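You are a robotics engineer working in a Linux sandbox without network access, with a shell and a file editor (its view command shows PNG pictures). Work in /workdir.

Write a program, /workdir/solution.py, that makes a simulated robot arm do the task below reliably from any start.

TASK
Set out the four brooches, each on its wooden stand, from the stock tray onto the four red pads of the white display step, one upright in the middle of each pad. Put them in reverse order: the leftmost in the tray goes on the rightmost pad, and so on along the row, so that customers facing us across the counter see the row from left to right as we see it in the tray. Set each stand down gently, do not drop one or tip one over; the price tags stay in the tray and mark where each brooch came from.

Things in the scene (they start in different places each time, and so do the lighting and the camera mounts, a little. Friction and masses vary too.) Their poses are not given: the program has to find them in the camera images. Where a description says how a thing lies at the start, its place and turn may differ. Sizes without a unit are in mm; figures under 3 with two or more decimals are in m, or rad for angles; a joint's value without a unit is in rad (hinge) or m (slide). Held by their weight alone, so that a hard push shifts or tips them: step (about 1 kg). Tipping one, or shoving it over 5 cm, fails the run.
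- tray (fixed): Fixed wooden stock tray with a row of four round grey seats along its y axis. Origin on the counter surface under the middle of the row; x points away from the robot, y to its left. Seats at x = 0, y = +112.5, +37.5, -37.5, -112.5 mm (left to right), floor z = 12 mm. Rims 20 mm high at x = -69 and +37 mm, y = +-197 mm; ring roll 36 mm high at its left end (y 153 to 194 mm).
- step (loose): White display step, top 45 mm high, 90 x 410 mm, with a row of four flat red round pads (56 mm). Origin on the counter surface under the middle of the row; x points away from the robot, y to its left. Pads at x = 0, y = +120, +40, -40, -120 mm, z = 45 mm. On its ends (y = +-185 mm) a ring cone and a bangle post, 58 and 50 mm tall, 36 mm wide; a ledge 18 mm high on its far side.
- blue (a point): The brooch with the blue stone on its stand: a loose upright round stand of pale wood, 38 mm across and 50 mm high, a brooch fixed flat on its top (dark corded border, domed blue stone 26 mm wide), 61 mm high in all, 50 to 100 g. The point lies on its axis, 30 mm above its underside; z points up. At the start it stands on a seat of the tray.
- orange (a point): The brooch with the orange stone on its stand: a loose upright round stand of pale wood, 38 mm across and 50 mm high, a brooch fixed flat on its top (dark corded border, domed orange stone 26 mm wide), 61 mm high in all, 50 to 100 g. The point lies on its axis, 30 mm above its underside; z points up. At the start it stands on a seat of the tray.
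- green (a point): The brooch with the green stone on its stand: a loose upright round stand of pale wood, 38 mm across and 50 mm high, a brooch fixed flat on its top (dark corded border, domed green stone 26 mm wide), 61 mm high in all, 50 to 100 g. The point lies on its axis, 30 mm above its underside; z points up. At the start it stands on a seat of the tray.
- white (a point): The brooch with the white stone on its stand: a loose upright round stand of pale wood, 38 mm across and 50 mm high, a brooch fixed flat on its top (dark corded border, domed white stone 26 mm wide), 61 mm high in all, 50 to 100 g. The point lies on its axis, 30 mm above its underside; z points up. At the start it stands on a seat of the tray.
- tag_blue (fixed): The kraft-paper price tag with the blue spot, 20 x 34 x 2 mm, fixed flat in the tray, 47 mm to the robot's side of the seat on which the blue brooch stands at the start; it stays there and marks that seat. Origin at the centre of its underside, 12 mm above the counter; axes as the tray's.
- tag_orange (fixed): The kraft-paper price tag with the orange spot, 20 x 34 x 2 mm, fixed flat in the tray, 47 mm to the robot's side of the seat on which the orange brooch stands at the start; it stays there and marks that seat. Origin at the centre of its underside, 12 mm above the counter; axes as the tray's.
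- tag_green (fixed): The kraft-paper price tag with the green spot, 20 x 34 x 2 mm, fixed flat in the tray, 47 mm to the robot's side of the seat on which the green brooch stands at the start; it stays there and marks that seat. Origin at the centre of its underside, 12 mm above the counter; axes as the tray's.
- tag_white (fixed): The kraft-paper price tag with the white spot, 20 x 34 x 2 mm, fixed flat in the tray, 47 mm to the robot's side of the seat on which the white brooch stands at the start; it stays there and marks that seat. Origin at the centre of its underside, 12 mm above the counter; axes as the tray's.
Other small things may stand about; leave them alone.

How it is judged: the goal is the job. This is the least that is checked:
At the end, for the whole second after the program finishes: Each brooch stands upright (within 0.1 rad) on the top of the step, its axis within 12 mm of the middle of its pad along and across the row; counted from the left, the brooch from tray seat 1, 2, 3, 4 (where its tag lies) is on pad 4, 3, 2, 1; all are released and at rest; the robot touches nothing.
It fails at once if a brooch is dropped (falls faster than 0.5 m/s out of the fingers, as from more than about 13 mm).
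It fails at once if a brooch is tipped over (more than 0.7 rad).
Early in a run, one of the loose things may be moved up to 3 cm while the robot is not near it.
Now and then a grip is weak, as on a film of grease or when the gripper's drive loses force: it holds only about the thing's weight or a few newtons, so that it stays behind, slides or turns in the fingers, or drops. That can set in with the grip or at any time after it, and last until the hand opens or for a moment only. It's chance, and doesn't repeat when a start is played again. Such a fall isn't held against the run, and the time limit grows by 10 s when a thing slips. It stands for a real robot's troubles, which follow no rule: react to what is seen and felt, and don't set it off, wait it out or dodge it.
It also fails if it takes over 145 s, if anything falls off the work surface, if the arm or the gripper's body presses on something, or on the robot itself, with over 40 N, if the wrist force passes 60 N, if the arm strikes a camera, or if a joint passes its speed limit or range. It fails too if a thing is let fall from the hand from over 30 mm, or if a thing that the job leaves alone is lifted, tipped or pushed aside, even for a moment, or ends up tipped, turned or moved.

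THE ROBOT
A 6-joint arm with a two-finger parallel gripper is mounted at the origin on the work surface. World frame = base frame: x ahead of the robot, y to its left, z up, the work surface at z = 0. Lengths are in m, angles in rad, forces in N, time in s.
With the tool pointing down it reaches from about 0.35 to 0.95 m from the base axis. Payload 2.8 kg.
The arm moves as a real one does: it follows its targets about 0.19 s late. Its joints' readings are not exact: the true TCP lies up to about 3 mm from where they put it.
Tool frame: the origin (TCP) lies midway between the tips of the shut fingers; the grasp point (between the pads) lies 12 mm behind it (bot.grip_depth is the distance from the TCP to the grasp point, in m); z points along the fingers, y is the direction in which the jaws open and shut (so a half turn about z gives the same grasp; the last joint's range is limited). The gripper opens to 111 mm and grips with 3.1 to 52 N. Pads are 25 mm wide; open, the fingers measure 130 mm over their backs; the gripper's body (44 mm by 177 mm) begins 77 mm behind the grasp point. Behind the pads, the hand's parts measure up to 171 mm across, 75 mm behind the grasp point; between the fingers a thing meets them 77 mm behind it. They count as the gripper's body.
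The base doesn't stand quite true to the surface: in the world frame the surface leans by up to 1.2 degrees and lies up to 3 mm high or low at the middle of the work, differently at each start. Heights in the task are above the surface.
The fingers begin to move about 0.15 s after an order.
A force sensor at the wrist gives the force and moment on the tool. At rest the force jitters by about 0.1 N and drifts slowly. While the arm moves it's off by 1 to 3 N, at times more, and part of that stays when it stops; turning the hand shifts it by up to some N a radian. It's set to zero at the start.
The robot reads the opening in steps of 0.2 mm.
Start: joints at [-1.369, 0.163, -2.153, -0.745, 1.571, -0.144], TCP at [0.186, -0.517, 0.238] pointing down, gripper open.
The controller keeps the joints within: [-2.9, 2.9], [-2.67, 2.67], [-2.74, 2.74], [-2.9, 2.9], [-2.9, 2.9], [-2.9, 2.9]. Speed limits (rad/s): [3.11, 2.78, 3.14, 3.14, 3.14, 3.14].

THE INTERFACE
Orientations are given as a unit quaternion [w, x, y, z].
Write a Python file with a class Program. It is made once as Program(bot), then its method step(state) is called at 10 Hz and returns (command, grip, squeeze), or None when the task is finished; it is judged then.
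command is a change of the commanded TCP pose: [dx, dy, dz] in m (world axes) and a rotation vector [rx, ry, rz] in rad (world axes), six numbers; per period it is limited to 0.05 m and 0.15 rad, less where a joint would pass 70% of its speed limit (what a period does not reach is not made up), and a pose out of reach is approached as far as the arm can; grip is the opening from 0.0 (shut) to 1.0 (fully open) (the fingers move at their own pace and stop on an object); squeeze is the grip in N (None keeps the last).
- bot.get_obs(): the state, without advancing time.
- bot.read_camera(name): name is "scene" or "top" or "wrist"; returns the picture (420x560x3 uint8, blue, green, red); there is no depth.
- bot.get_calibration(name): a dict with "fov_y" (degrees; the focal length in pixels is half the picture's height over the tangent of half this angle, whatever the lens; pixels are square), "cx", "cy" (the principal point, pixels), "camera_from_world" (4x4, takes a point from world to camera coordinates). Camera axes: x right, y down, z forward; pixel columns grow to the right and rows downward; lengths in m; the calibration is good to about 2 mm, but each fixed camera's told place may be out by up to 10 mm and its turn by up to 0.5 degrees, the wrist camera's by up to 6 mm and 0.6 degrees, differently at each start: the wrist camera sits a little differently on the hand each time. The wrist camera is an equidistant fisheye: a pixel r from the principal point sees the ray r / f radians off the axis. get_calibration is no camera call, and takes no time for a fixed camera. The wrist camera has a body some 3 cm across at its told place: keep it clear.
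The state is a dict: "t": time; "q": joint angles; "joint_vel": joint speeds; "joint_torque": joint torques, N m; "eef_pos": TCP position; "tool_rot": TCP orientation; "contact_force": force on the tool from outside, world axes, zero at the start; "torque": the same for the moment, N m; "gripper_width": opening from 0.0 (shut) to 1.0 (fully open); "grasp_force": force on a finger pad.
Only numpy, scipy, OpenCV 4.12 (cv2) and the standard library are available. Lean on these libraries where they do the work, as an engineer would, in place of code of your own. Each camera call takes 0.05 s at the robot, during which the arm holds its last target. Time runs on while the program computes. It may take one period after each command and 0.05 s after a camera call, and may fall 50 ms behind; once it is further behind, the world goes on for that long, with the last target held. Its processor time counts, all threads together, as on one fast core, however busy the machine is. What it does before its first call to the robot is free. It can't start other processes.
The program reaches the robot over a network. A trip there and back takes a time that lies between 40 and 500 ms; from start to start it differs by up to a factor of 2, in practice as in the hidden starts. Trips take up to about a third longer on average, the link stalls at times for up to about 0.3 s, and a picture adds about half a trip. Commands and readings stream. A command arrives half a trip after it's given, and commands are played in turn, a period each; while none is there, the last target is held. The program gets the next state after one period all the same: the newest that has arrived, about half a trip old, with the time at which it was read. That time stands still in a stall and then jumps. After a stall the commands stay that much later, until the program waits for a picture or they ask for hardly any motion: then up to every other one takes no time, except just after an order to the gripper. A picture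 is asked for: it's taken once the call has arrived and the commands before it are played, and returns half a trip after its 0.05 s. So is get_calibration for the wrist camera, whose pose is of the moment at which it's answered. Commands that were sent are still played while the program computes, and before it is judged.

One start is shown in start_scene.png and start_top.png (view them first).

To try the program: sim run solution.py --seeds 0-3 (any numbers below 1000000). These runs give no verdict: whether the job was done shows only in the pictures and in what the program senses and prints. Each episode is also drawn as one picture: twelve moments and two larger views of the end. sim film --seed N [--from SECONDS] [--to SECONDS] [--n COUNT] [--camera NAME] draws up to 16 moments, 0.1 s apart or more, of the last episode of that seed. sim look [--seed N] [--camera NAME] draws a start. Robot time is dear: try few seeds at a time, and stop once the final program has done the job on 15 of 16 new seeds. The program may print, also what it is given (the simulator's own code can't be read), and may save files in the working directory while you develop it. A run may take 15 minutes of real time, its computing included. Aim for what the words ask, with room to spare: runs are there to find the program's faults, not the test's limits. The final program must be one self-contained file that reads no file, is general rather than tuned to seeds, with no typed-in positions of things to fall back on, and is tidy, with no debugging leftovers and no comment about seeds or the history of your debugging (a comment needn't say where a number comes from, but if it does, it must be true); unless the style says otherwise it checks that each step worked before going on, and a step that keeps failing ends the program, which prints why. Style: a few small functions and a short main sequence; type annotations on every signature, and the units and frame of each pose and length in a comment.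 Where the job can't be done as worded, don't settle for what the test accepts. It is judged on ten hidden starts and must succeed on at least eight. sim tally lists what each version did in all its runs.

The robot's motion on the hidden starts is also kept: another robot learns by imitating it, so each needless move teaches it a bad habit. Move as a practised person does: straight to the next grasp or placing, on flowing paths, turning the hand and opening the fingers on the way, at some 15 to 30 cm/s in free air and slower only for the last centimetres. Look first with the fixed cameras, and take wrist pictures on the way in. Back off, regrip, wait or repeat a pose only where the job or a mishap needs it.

View /workdir/start_scene.png

View /workdir/start_top.png

```bash
cd /workdir; ls -la; sim --help; sim run --help; sim look --help; sim film --help; nproc; python3 -V
```

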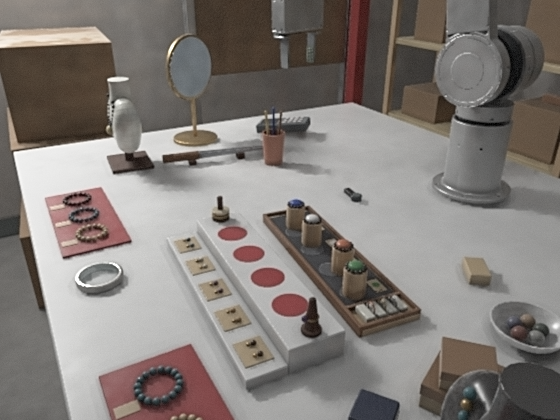

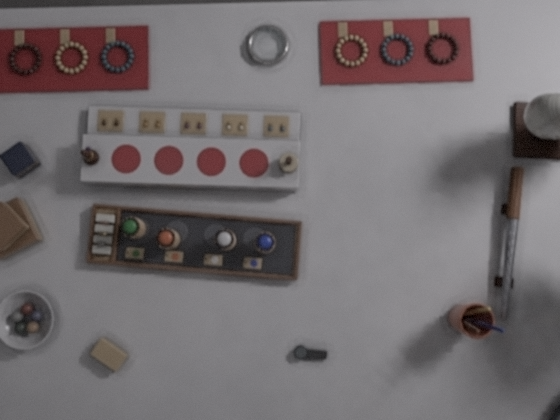

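```text
total 616
drwxr-xr-x  3 agent agent   4096 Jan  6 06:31 .
drwxr-xr-x 23 root  root    4096 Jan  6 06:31 ..
drwxr-xr-x  2 agent agent   4096 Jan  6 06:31 pics
-rw-r--r--  1 agent agent 332476 Jan  1  1970 start_scene.png
-rw-r--r--  1 agent agent 280815 Jan  1  1970 start_top.png
usage: sim [-h] {run,look,film,tally} ...

positional arguments:
  {run,look,film,tally}

options:
  -h, --help            show this help message and exit
usage: sim run [-h] [--seeds SEEDS] [--film] program

positional arguments:
  program

options:
  -h, --help     show this help message and exit
  --seeds SEEDS
  --film
usage: sim look [-h] [--seed SEED] [--camera CAMERA]

options:
  -h, --help       show this help message and exit
  --seed SEED
  --camera CAMERA
usage: sim film [-h] [--seed SEED] [--from START] [--to STOP] [--n N]
                [--camera CAMERA]

options:
  -h, --help       show this help message and exit
  --seed SEED
  --from START
  --to STOP
  --n N
  --camera CAMERA
4
Python 3.13.15
```

```bash
cd /workdir; cat > probe.py <<'E'
import numpy as np, cv2, pickle, time
class Program:
    def __init__(s,bot):
        s.bot=bot; s.n=0
    def step(s,st):
        b=s.bot
        if s.n==0:
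            print(st, b.grip_depth)
            d={'st':st}
            for c in ['top','scene','wrist']:
                d[c]=b.read_camera(c); d[c+'_cal']=b.get_calibration(c); print(c,d[c+'_cal'], b.get_obs()['t'])
            pickle.dump(d,open('d_%d.pkl'%(time.time()*1000),'wb'))
        s.n+=1
        if s.n>2: return None
        return [0]*6,1.0,None
E
sim run probe.py --seeds 0-7; ls . pics
```

```text
seed 0: ran (3.18 s)
  peaks (forces smoothed over 0.04 s; joint_speed as a share of its limit): {'wrist_N': 0.03, 'joint_speed': 0.0}
  printed:
    {'t': 0.0, 'q': array([-1.36942549,  0.1630612 , -2.15377952, -0.74448041,  1.57079892,
           -0.14447452]), 'joint_vel': array([ 1.56337981e-03, -7.60909688e-04, -3.34750211e-03, -1.11993871e-03,
           -2.81998460e-03, -8.68498602e-05]), 'joint_torque': array([-1.15633978e-01, -2.25706385e+01,  2.25366702e+01, -4.37604627e+00,
            2.20384406e-03,  1.63623405e-03]), 'eef_pos': array([ 0.18631647, -0.51702242,  0.23786807]), 'tool_rot': array([-5.37945416e-04,  8.18227133e-01, -5.74894554e-01, -5.67570842e-04]), 'contact_force': array([0., 0., 0.]), 'torque': array([-8.48443154e-05, -1.19378662e-03,  7.22133944e-04]), 'grasp_force': 0.0, 'gripper_width': 0.9998377793799567} 0.0115
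    top {'fov_y': 37.50198366803901, 'cx': 267.54859652336484, 'cy': 214.86413640289553, 'camera_from_world': array([[-0.01019037, -0.99990431, -0.00935548, -0.03131299],
           [-0.99531803,  0.01104204, -0.0960213 ,  0.55173525],
           [ 0.09611542,  0.00833318, -0.99533531,  1.14890772],
           [ 0.        ,  0.        ,  0.        ,  1.        ]])} 0.2667
    scene {'fov_y': 46.907721725847125, 'cx': 282.0957606788331, 'cy': 209.12018055406494, 'camera_from_world': array([[-0.8731357 ,  0.48717172,  0.01725582,  0.47236413],
           [ 0.23321573,  0.44854257, -0.86279777, -0.06944813],
           [-0.42807064, -0.74931521, -0.50525464,  1.21745801],
           [ 0.        ,  0.        ,  0.        ,  1.        ]])} 0.7167
    wrist {'fov_y': 60.519879358022095, 'cx': 285.9186806156756, 'cy': 213.225223915975, 'camera_from_world': array([[-9.40829623e-01, -3.38879520e-01,  5.40129935e-04,
            -1.43391840e-02],
           [-3.23447848e-01,  8.98459966e-01,  2.96902643e-01,
             4.86684373e-01],
           [-1.01099511e-01,  2.79160098e-01, -9.54907602e-01,
             5.71373713e-01],
           [ 0.00000000e+00,  0.00000000e+00,  0.00000000e+00,
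             1.00000000e+00]])} 1.4417
seed 1: ran (3.08 s)
  peaks (forces smoothed over 0.04 s; joint_speed as a share of its limit): {'wrist_N': 0.02, 'joint_speed': 0.0}
  printed:
    {'t': 0.0, 'q': array([-1.36940359,  0.16309663, -2.1538249 , -0.74451602,  1.57080241,
           -0.14438251]), 'joint_vel': array([-0.00065049,  0.00075648, -0.00305885,  0.00045194,  0.00377283,
            0.00259552]), 'joint_torque': array([ 4.93816070e-01, -3.02038828e+01,  2.24038069e+01, -4.36758070e+00,
            2.25749302e-02,  3.79053441e-03]), 'eef_pos': array([ 0.18632555, -0.51700331,  0.23783499]), 'tool_rot': array([-5.54695777e-04,  8.18206962e-01, -5.74923229e-01, -5.82826673e-04]), 'contact_force': array([0., 0., 0.]), 'torque': array([0.01383667, 0.00922391, 0.00521381]), 'grasp_force': 0.0, 'gripper_width': 0.9998377793799567} 0.0115
    top {'fov_y': 37.50198366803901, 'cx': 267.54859652336484, 'cy': 214.86413640289553, 'camera_from_world': array([[-0.02002932, -0.99979127, -0.004029  , -0.00662942],
           [-0.9957567 ,  0.0203102 , -0.08975577,  0.54308964],
           [ 0.08981886,  0.00221415, -0.99595566,  1.16932185],
           [ 0.        ,  0.        ,  0.        ,  1.        ]])} 0.3
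    scene {'fov_y': 46.907721725847125, 'cx': 282.0957606788331, 'cy': 209.12018055406494, 'camera_from_world': array([[-0.86395023,  0.50315398,  0.02064131,  0.46926155],
           [ 0.22325982,  0.41944928, -0.87989622, -0.08049525],
           [-0.45138127, -0.75557817, -0.47471737,  1.19374712],
           [ 0.        ,  0.        ,  0.        ,  1.        ]])} 0.6417
    wrist {'fov_y': 60.519879358022095, 'cx': 285.9186806156756, 'cy': 213.225223915975, 'camera_from_world': array([[-9.40833988e-01, -3.38867391e-01,  5.46355066e-04,
            -1.43464108e-02],
           [-3.23434483e-01,  8.98464644e-01,  2.96903046e-01,
             4.86683791e-01],
           [-1.01101641e-01,  2.79159767e-01, -9.54907473e-01,
             5.71379126e-01],
           [ 0.00000000e+00,  0.00000000e+00,  0.00000000e+00,
             1.00000000e+00]])} 1.325
seed 2: ran (3.27 s)
  peaks (forces smoothed over 0.04 s; joint_speed as a share of its limit): {'wrist_N': 0.01, 'joint_speed': 0.0}
  printed:
    {'t': 0.0, 'q': array([-1.36934099,  0.16309345, -2.15380638, -0.74448381,  1.57077233,
           -0.14435467]), 'joint_vel': array([-0.00109169, -0.00134721,  0.00169672,  0.00121049,  0.00201677,
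           -0.00266323]), 'joint_torque': array([-2.28897530e-01, -2.25308806e+01,  2.25651531e+01, -4.37757827e+00,
           -1.03262296e-03, -2.85923472e-03]), 'eef_pos': array([ 0.18635136, -0.51699443,  0.23783849]), 'tool_rot': array([-5.47342016e-04,  8.18216960e-01, -5.74908993e-01, -5.97000849e-04]), 'contact_force': array([0., 0., 0.]), 'torque': array([-0.00021241,  0.00201017,  0.00151585]), 'grasp_force': 0.0, 'gripper_width': 0.9998377793799567} 0.0115
    top {'fov_y': 37.50198366803901, 'cx': 267.54859652336484, 'cy': 214.86413640289553, 'camera_from_world': array([[ 0.01384844, -0.9998389 ,  0.01141914, -0.04331104],
           [-0.99417042, -0.01498938, -0.10677312,  0.5536615 ],
           [ 0.10692708, -0.00987393, -0.99421784,  1.16765301],
           [ 0.        ,  0.        ,  0.        ,  1.        ]])} 0.2917
    scene {'fov_y': 46.907721725847125, 'cx': 282.0957606788331, 'cy': 209.12018055406494, 'camera_from_world': array([[-0.86859464,  0.49519684, -0.0179843 ,  0.49113184],
           [ 0.25917908,  0.42307818, -0.86823445, -0.09590103],
           [-0.42233819, -0.75880495, -0.4958281 ,  1.21780784],
           [ 0.        ,  0.        ,  0.        ,  1.        ]])} 0.75
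    wrist {'fov_y': 60.519879358022095, 'cx': 285.9186806156756, 'cy': 213.225223915975, 'camera_from_world': array([[-9.40828642e-01, -3.38882246e-01,  5.38822559e-04,
            -1.43436732e-02],
           [-3.23450793e-01,  8.98458838e-01,  2.96902847e-01,
             4.86677055e-01],
           [-1.01099213e-01,  2.79160419e-01, -9.54907540e-01,
             5.71381986e-01],
           [ 0.00000000e+00,  0.00000000e+00,  0.00000000e+00,
             1.00000000e+00]])} 1.4917
seed 3: ran (2.94 s)
  peaks (forces smoothed over 0.04 s; joint_speed as a share of its limit): {'wrist_N': 0.02, 'joint_speed': 0.0}
  printed:
    {'t': 0.0, 'q': array([-1.36936817,  0.16309195, -2.15383659, -0.74448886,  1.57086161,
           -0.14440101]), 'joint_vel': array([-0.0015004 ,  0.00174913,  0.00033315,  0.00226127, -0.0005317 ,
           -0.0015908 ]), 'joint_torque': array([-6.34304201e-01, -2.28172451e+01,  2.23853563e+01, -4.36256378e+00,
           -1.15022200e-02, -5.82339878e-04]), 'eef_pos': array([ 0.186355  , -0.51698267,  0.23782602]), 'tool_rot': array([-5.87943726e-04,  8.18222437e-01, -5.74901181e-01, -5.74930029e-04]), 'contact_force': array([0., 0., 0.]), 'torque': array([-0.01089284,  0.00170612,  0.00830389]), 'grasp_force': 0.0, 'gripper_width': 0.9998377793799567} 0.0115
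    top {'fov_y': 37.50198366803901, 'cx': 267.54859652336484, 'cy': 214.86413640289553, 'camera_from_world': array([[ 0.02369809, -0.99965353, -0.01145522, -0.02607747],
           [-0.99554942, -0.02255225, -0.09150268,  0.52764687],
           [ 0.09121264,  0.01357268, -0.99573894,  1.17393216],
           [ 0.        ,  0.        ,  0.        ,  1.        ]])} 0.275
    scene {'fov_y': 46.907721725847125, 'cx': 282.0957606788331, 'cy': 209.12018055406494, 'camera_from_world': array([[-0.86897024,  0.49435117, -0.02253111,  0.4926261 ],
           [ 0.26402429,  0.42463134, -0.86601351, -0.0958948 ],
           [-0.41854737, -0.75848873, -0.49951271,  1.20498394],
           [ 0.        ,  0.        ,  0.        ,  1.        ]])} 0.6083
    wrist {'fov_y': 60.519879358022095, 'cx': 285.9186806156756, 'cy': 213.225223915975, 'camera_from_world': array([[-9.40826353e-01, -3.38888606e-01,  5.34196934e-04,
            -1.43379262e-02],
           [-3.23458365e-01,  8.98456755e-01,  2.96900903e-01,
             4.86683497e-01],
           [-1.01096286e-01,  2.79159403e-01, -9.54908147e-01,
             5.71376137e-01],
           [ 0.00000000e+00,  0.00000000e+00,  0.00000000e+00,
             1.00000000e+00]])} 1.225
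seed 4: ran (2.95 s)
  peaks (forces smoothed over 0.04 s; joint_speed as a share of its limit): {'wrist_N': 0.02, 'joint_speed': 0.0}
  printed:
    {'t': 0.0, 'q': array([-1.36939329,  0.16309953, -2.15381099, -0.74446135,  1.57081118,
           -0.14440341]), 'joint_vel': array([-0.00041256,  0.00088086, -0.00076801, -0.00074887, -0.00154487,
            0.00070845]), 'joint_torque': array([ 2.98756029e-01, -2.28849443e+01,  2.23495361e+01, -4.36372407e+00,
            1.10799784e-02, -2.18881891e-03]), 'eef_pos': array([ 0.1863316 , -0.51699478,  0.23782807]), 'tool_rot': array([-5.72880933e-04,  8.18215915e-01, -5.74910457e-01, -5.95685889e-04]), 'contact_force': array([0., 0., 0.]), 'torque': array([ 0.00193231, -0.00361405,  0.01691199]), 'grasp_force': 0.0, 'gripper_width': 0.9998377793799567} 0.0115
    top {'fov_y': 37.50198366803901, 'cx': 267.54859652336484, 'cy': 214.86413640289553, 'camera_from_world': array([[ 0.0091919 , -0.99988849, -0.01176912, -0.02060566],
           [-0.99520237, -0.00800109, -0.09751009,  0.54810871],
           [ 0.09740506,  0.01260896, -0.99516495,  1.17002157],
           [ 0.        ,  0.        ,  0.        ,  1.        ]])} 0.2667
    scene {'fov_y': 46.907721725847125, 'cx': 282.0957606788331, 'cy': 209.12018055406494, 'camera_from_world': array([[-0.85841604,  0.51294464,  0.00311354,  0.45274665],
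           [ 0.23550662,  0.39949955, -0.88596656, -0.06548623],
           [-0.45569565, -0.75979465, -0.46373868,  1.24501654],
           [ 0.        ,  0.        ,  0.        ,  1.        ]])} 0.6667
    wrist {'fov_y': 60.519879358022095, 'cx': 285.9186806156756, 'cy': 213.225223915975, 'camera_from_world': array([[-9.40833246e-01, -3.38869453e-01,  5.44722812e-04,
            -1.43472638e-02],
           [-3.23436955e-01,  8.98463896e-01,  2.96902616e-01,
             4.86686376e-01],
           [-1.01100641e-01,  2.79159668e-01, -9.54907608e-01,
             5.71380036e-01],
           [ 0.00000000e+00,  0.00000000e+00,  0.00000000e+00,
             1.00000000e+00]])} 1.2083
seed 5: ran (3.51 s)
  peaks (forces smoothed over 0.04 s; joint_speed as a share of its limit): {'wrist_N': 0.02, 'joint_speed': 0.0}
  printed:
    {'t': 0.0, 'q': array([-1.36937309,  0.16305515, -2.15382681, -0.74454046,  1.57082279,
           -0.14444709]), 'joint_vel': array([ 1.01408522e-03,  3.48510144e-03, -1.44655817e-03, -3.60380188e-03,
            8.19525733e-04,  2.58078047e-05]), 'joint_torque': array([-1.91257093e-01, -2.24392880e+01,  2.26218386e+01, -4.37734636e+00,
           -3.16962119e-03,  1.88162383e-03]), 'eef_pos': array([ 0.1863474 , -0.51700379,  0.23786199]), 'tool_rot': array([-5.40134332e-04,  8.18234312e-01, -5.74884348e-01, -5.52549262e-04]), 'contact_force': array([0., 0., 0.]), 'torque': array([-0.01627595, -0.00572443, -0.00138857]), 'grasp_force': 0.0, 'gripper_width': 0.9998377793799567} 0.0115
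    top {'fov_y': 37.50198366803901, 'cx': 267.54859652336484, 'cy': 214.86413640289553, 'camera_from_world': array([[-1.88586746e-02, -9.99822141e-01,  1.91884301e-04,
            -2.38438033e-02],
           [-9.95563223e-01,  1.87606468e-02, -9.22057917e-02,
             5.37474945e-01],
           [ 9.21857922e-02, -1.92991198e-03, -9.95739954e-01,
             1.15667045e+00],
           [ 0.00000000e+00,  0.00000000e+00,  0.00000000e+00,
             1.00000000e+00]])} 0.475
    scene {'fov_y': 46.907721725847125, 'cx': 282.0957606788331, 'cy': 209.12018055406494, 'camera_from_world': array([[-0.88619076,  0.4622818 ,  0.03100772,  0.50862058],
           [ 0.20201938,  0.44576316, -0.87205698, -0.04190716],
           [-0.41695817, -0.76654467, -0.48842108,  1.19635566],
           [ 0.        ,  0.        ,  0.        ,  1.        ]])} 0.9833
    wrist {'fov_y': 60.519879358022095, 'cx': 285.9186806156756, 'cy': 213.225223915975, 'camera_from_world': array([[-9.40828916e-01, -3.38881483e-01,  5.39834244e-04,
            -1.43412893e-02],
           [-3.23449760e-01,  8.98459140e-01,  2.96903058e-01,
             4.86676881e-01],
           [-1.01099967e-01,  2.79160373e-01, -9.54907473e-01,
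             5.71378719e-01],
           [ 0.00000000e+00,  0.00000000e+00,  0.00000000e+00,
             1.00000000e+00]])} 1.725
seed 6: ran (3.38 s)
  peaks (forces smoothed over 0.04 s; joint_speed as a share of its limit): {'wrist_N': 0.03, 'joint_speed': 0.0}
  printed:
    {'t': 0.0, 'q': array([-1.36943862,  0.16305391, -2.1538241 , -0.74450336,  1.57075427,
           -0.14436105]), 'joint_vel': array([-0.00186298,  0.0028627 ,  0.00015014, -0.00166644, -0.00086838,
            0.00085611]), 'joint_torque': array([ 2.64535573e-01, -2.26996810e+01,  2.24639133e+01, -4.36634273e+00,
            1.95961210e-02,  1.88271980e-03]), 'eef_pos': array([ 0.1862965 , -0.51701205,  0.23785583]), 'tool_rot': array([-5.26607547e-04,  8.18190746e-01, -5.74946327e-01, -5.88134519e-04]), 'contact_force': array([0., 0., 0.]), 'torque': array([ 0.00201312, -0.01089212,  0.00751052]), 'grasp_force': 0.0, 'gripper_width': 0.9998377793799567} 0.0115
    top {'fov_y': 37.50198366803901, 'cx': 267.54859652336484, 'cy': 214.86413640289553, 'camera_from_world': array([[ 1.43200418e-02, -9.99896791e-01,  1.15909135e-03,
            -4.83778123e-02],
           [-9.97597455e-01, -1.43656730e-02, -6.77712772e-02,
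             5.50552061e-01],
           [ 6.77809337e-02, -1.85819055e-04, -9.97700211e-01,
             1.17611928e+00],
           [ 0.00000000e+00,  0.00000000e+00,  0.00000000e+00,
             1.00000000e+00]])} 0.2833
    scene {'fov_y': 46.907721725847125, 'cx': 282.0957606788331, 'cy': 209.12018055406494, 'camera_from_world': array([[-0.8712339 ,  0.49066501,  0.01411877,  0.47785305],
           [ 0.23005683,  0.43356353, -0.87126145, -0.07142376],
           [-0.43361889, -0.75582439, -0.49061608,  1.21531218],
           [ 0.        ,  0.        ,  0.        ,  1.        ]])} 0.775
    wrist {'fov_y': 60.519879358022095, 'cx': 285.9186806156756, 'cy': 213.225223915975, 'camera_from_world': array([[-9.40832902e-01, -3.38870408e-01,  5.45113609e-04,
            -1.43450454e-02],
           [-3.23437712e-01,  8.98463486e-01,  2.96903034e-01,
             4.86682587e-01],
           [-1.01101417e-01,  2.79159833e-01, -9.54907478e-01,
             5.71378410e-01],
           [ 0.00000000e+00,  0.00000000e+00,  0.00000000e+00,
             1.00000000e+00]])} 1.5917
seed 7: ran (3.63 s)
  peaks (forces smoothed over 0.04 s; joint_speed as a share of its limit): {'wrist_N': 0.02, 'joint_speed': 0.0}
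  printed:
    {'t': 0.0, 'q': array([-1.36940892,  0.16309441, -2.15383443, -0.74455378,  1.57081965,
           -0.14443584]), 'joint_vel': array([-1.29637065e-03,  1.98465076e-04,  6.13859457e-05, -2.95276322e-04,
            2.48892006e-03, -2.07371359e-03]), 'joint_torque': array([-3.80621586e-01, -2.98147796e+01,  1.67987500e+01, -4.36876672e+00,
           -9.60329240e-03, -5.57910335e-03]), 'eef_pos': array([ 0.18632759, -0.51700783,  0.23783992]), 'tool_rot': array([-5.50527502e-04,  8.18220770e-01, -5.74903599e-01, -5.65827753e-04]), 'contact_force': array([0., 0., 0.]), 'torque': array([ 0.01283555, -0.00447393, -0.01185111]), 'grasp_force': 0.0, 'gripper_width': 0.9998377793799567} 0.0115
    top {'fov_y': 37.50198366803901, 'cx': 267.54859652336484, 'cy': 214.86413640289553, 'camera_from_world': array([[ 0.03181068, -0.99906431, -0.02930179, -0.03017176],
           [-0.99203783, -0.02798558, -0.12279146,  0.5423818 ],
           [ 0.12185653,  0.03297456, -0.99199983,  1.13991864],
           [ 0.        ,  0.        ,  0.        ,  1.        ]])} 0.3917
    scene {'fov_y': 46.907721725847125, 'cx': 282.0957606788331, 'cy': 209.12018055406494, 'camera_from_world': array([[-0.87180537,  0.48946867, -0.01938616,  0.48642143],
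           [ 0.2524242 ,  0.41497869, -0.87411367, -0.0788679 ],
           [-0.41980641, -0.76695053, -0.48533438,  1.17690843],
           [ 0.        ,  0.        ,  0.        ,  1.        ]])} 0.8917
    wrist {'fov_y': 60.519879358022095, 'cx': 285.9186806156756, 'cy': 213.225223915975, 'camera_from_world': array([[-9.40827109e-01, -3.38886503e-01,  5.36746541e-04,
            -1.43462059e-02],
           [-3.23455485e-01,  8.98457292e-01,  2.96902414e-01,
             4.86681169e-01],
           [-1.01098465e-01,  2.79160227e-01, -9.54907675e-01,
             5.71383934e-01],
           [ 0.00000000e+00,  0.00000000e+00,  0.00000000e+00,
             1.00000000e+00]])} 1.8667
seed 0 drawn, picture: /workdir/pics/film_8_0.png
seed 1 drawn, picture: /workdir/pics/film_8_1.png
seed 2 drawn, picture: /workdir/pics/film_8_2.png
seed 3 drawn, picture: /workdir/pics/film_8_3.png
seed 4 drawn, picture: /workdir/pics/film_8_4.png
seed 5 drawn, picture: /workdir/pics/film_8_5.png
seed 6 drawn, picture: /workdir/pics/film_8_6.png
seed 7 drawn, picture: /workdir/pics/film_8_7.png
8 run
.:
d_1799217126460.pkl
d_1799217126682.pkl
d_1799217126740.pkl
d_1799217126784.pkl
d_1799217135141.pkl
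d_1799217136242.pkl
d_1799217136464.pkl
d_1799217136939.pkl
pics
probe.py
start_scene.png
start_top.png

pics:
film_8_0.png
film_8_1.png
film_8_2.png
film_8_3.png
film_8_4.png
film_8_5.png
film_8_6.png
film_8_7.png
```

```bash
cd /workdir; mkdir -p data; mv d_*.pkl data/; cat > v.py <<'E'
import pickle,glob,cv2,numpy as np
from scipy.spatial.transform import Rotation as R
ds=[pickle.load(open(f,'rb')) for f in sorted(glob.glob('data/d_*.pkl'))]
for c in ['top','scene']:
    cv2.imwrite(c+'_all.png',np.vstack([np.hstack([d[c] for d in ds[i:i+3]]+[ds[0]['wrist']]*(i==6)) for i in (0,3,6)]))
d=ds[0];T=np.eye(4);T[:3,:3]=R.from_quat(d['st']['tool_rot'],scalar_first=True).as_matrix();T[:3,3]=d['st']['eef_pos']
np.set_printoptions(precision=4,suppress=True)
print(T);print(np.linalg.inv(d['wrist_cal']['camera_from_world']@T))
for c in ['top','scene']: print(np.linalg.inv(d[c+'_cal']['camera_from_world'])[:3,3])
E
python3 v.py
```

View /workdir/top_all.png

View /workdir/scene_all.png

View /workdir/pics/film_8_0.png

```text
[[ 0.339  -0.9408 -0.0003  0.1864]
 [-0.9408 -0.339   0.0016 -0.517 ]
 [-0.0016 -0.0003 -1.      0.2378]
 [ 0.      0.      0.      1.    ]]
[[-0.0001 -0.9554 -0.2954  0.0846]
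 [ 1.     -0.0003  0.0008  0.0142]
 [-0.0008 -0.2954  0.9554 -0.1634]
 [ 0.      0.      0.      1.    ]]
[ 0.4188 -0.0301  1.2169]
[0.9577 0.7112 0.53  ]
```

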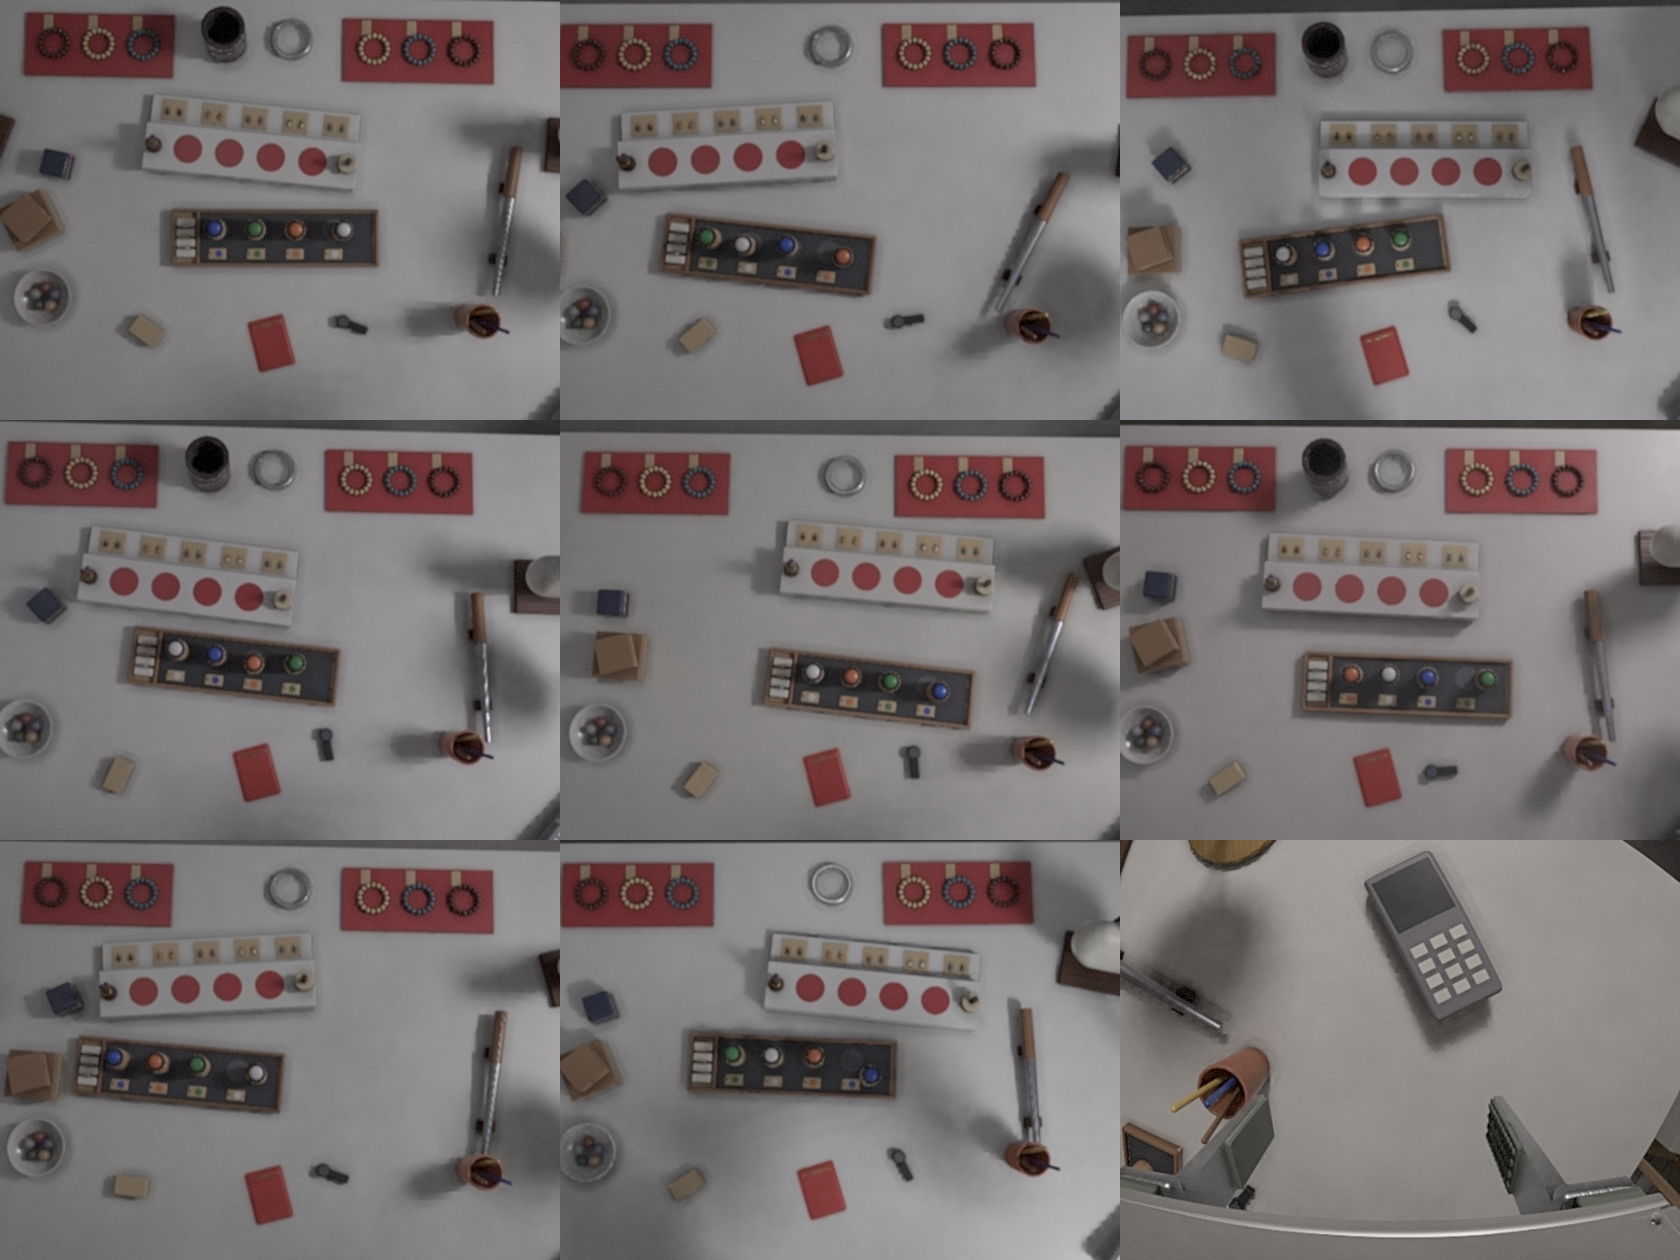

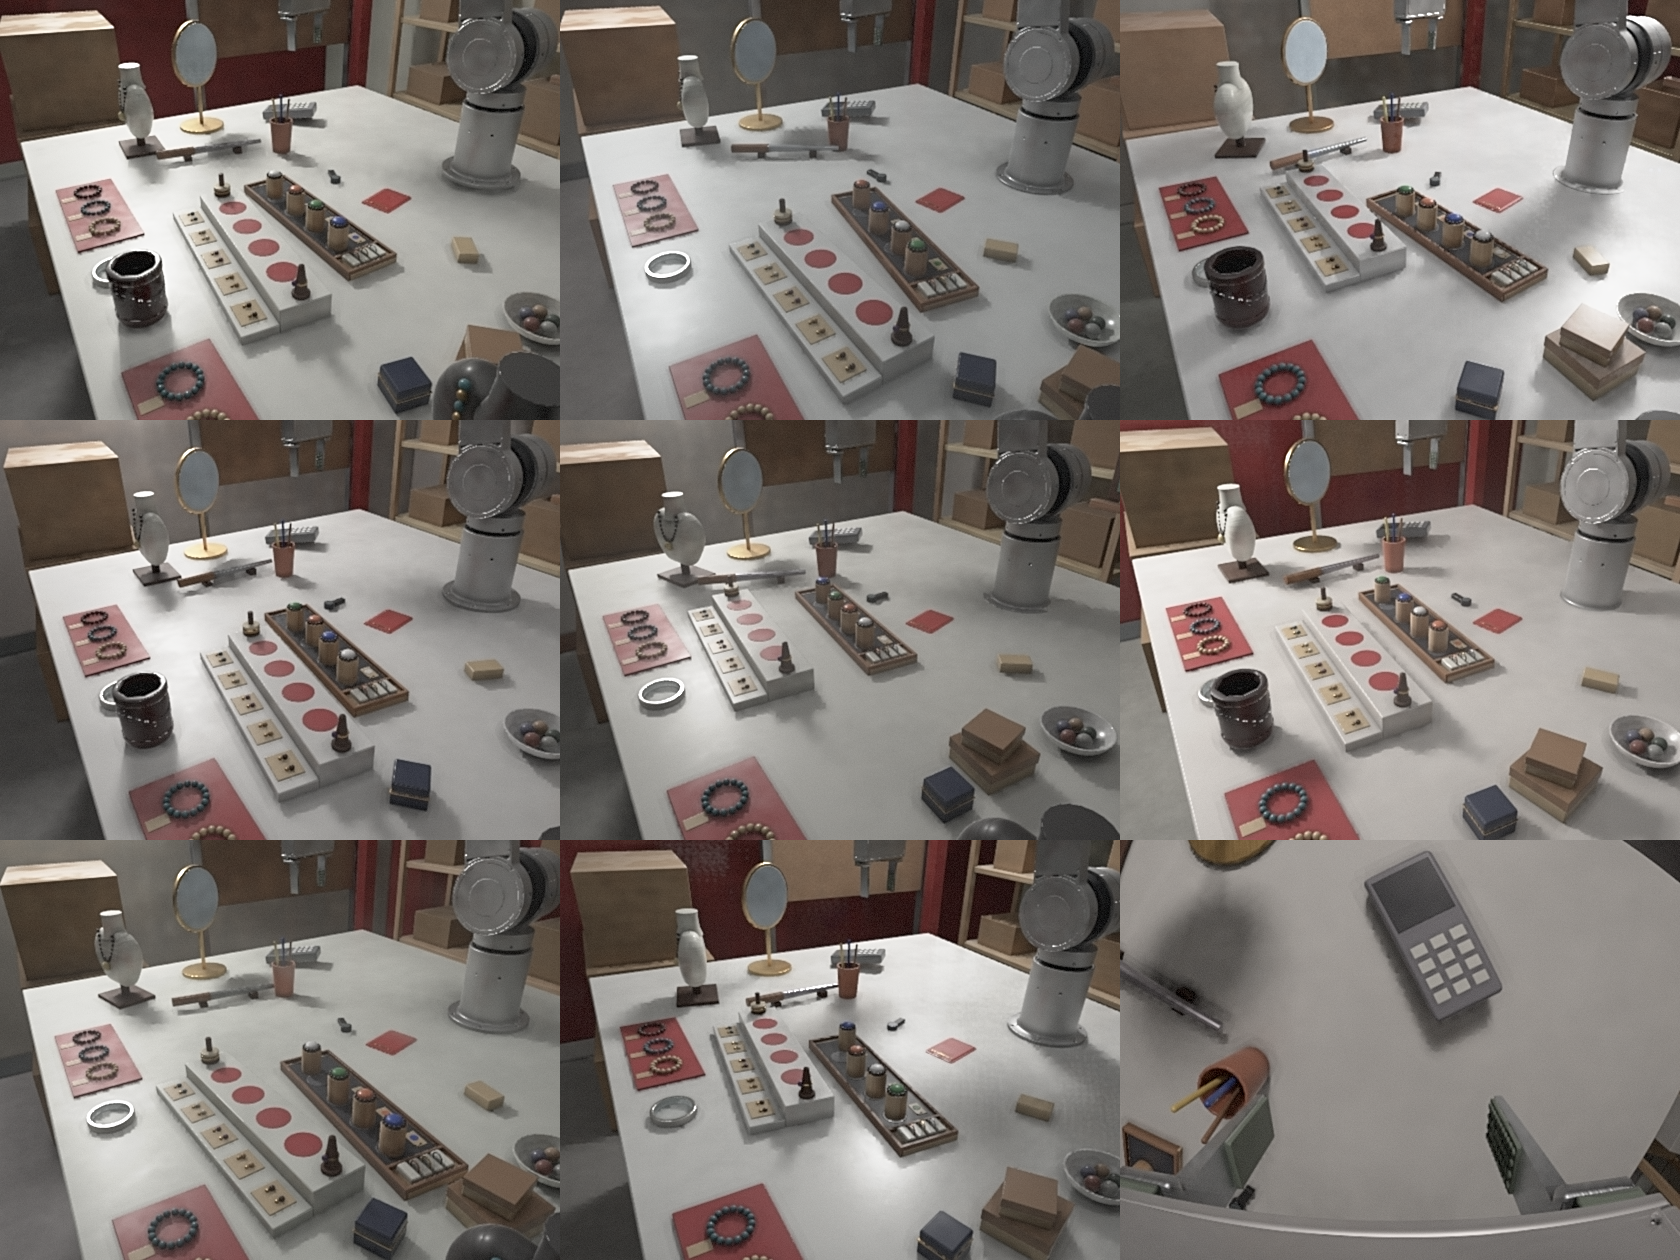

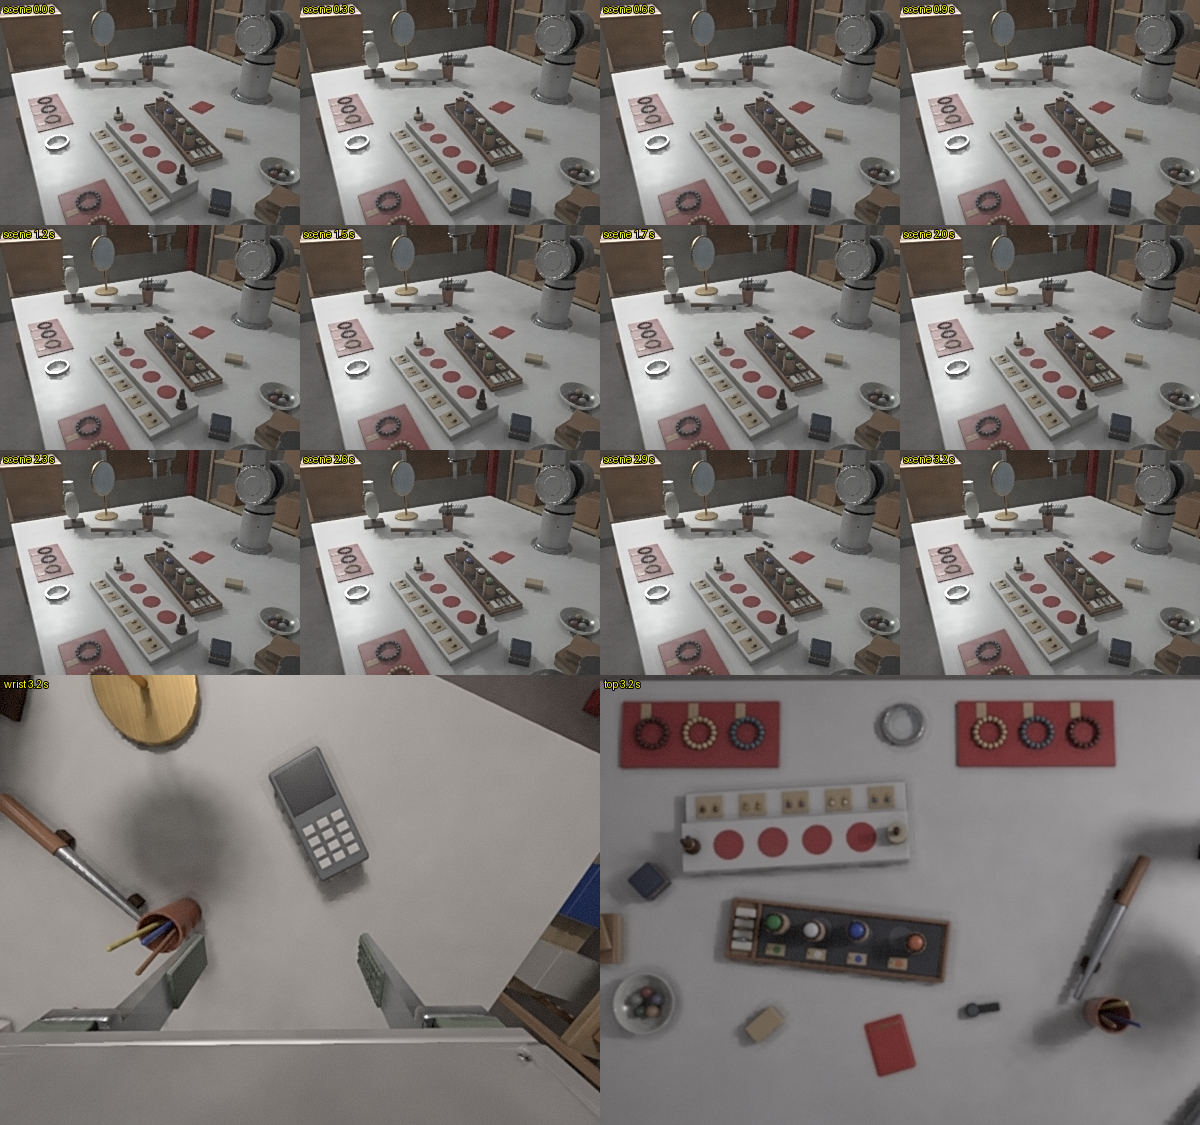

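```bash
cd /workdir; cat > v.py <<'E'
import pickle,glob,cv2,numpy as np
ds=[pickle.load(open(f,'rb')) for f in sorted(glob.glob('data/d_*.pkl'))]
ims=[cv2.resize(d['wrist'][220:],None,fx=1.7,fy=1.7,interpolation=cv2.INTER_CUBIC) for d in ds]
cv2.imwrite('a.png',np.vstack([np.hstack(ims[i:i+2]) for i in (0,2,4,6)]))
ims=[cv2.resize(d['top'][80:320,50:450],None,fx=2.3,fy=2.3,interpolation=cv2.INTER_CUBIC) for d in ds]
cv2.imwrite('b.png',np.vstack([np.hstack(ims[i:i+2]) for i in (0,2,6)]))
E
python3 v.py
```

View /workdir/a.png

View /workdir/b.png

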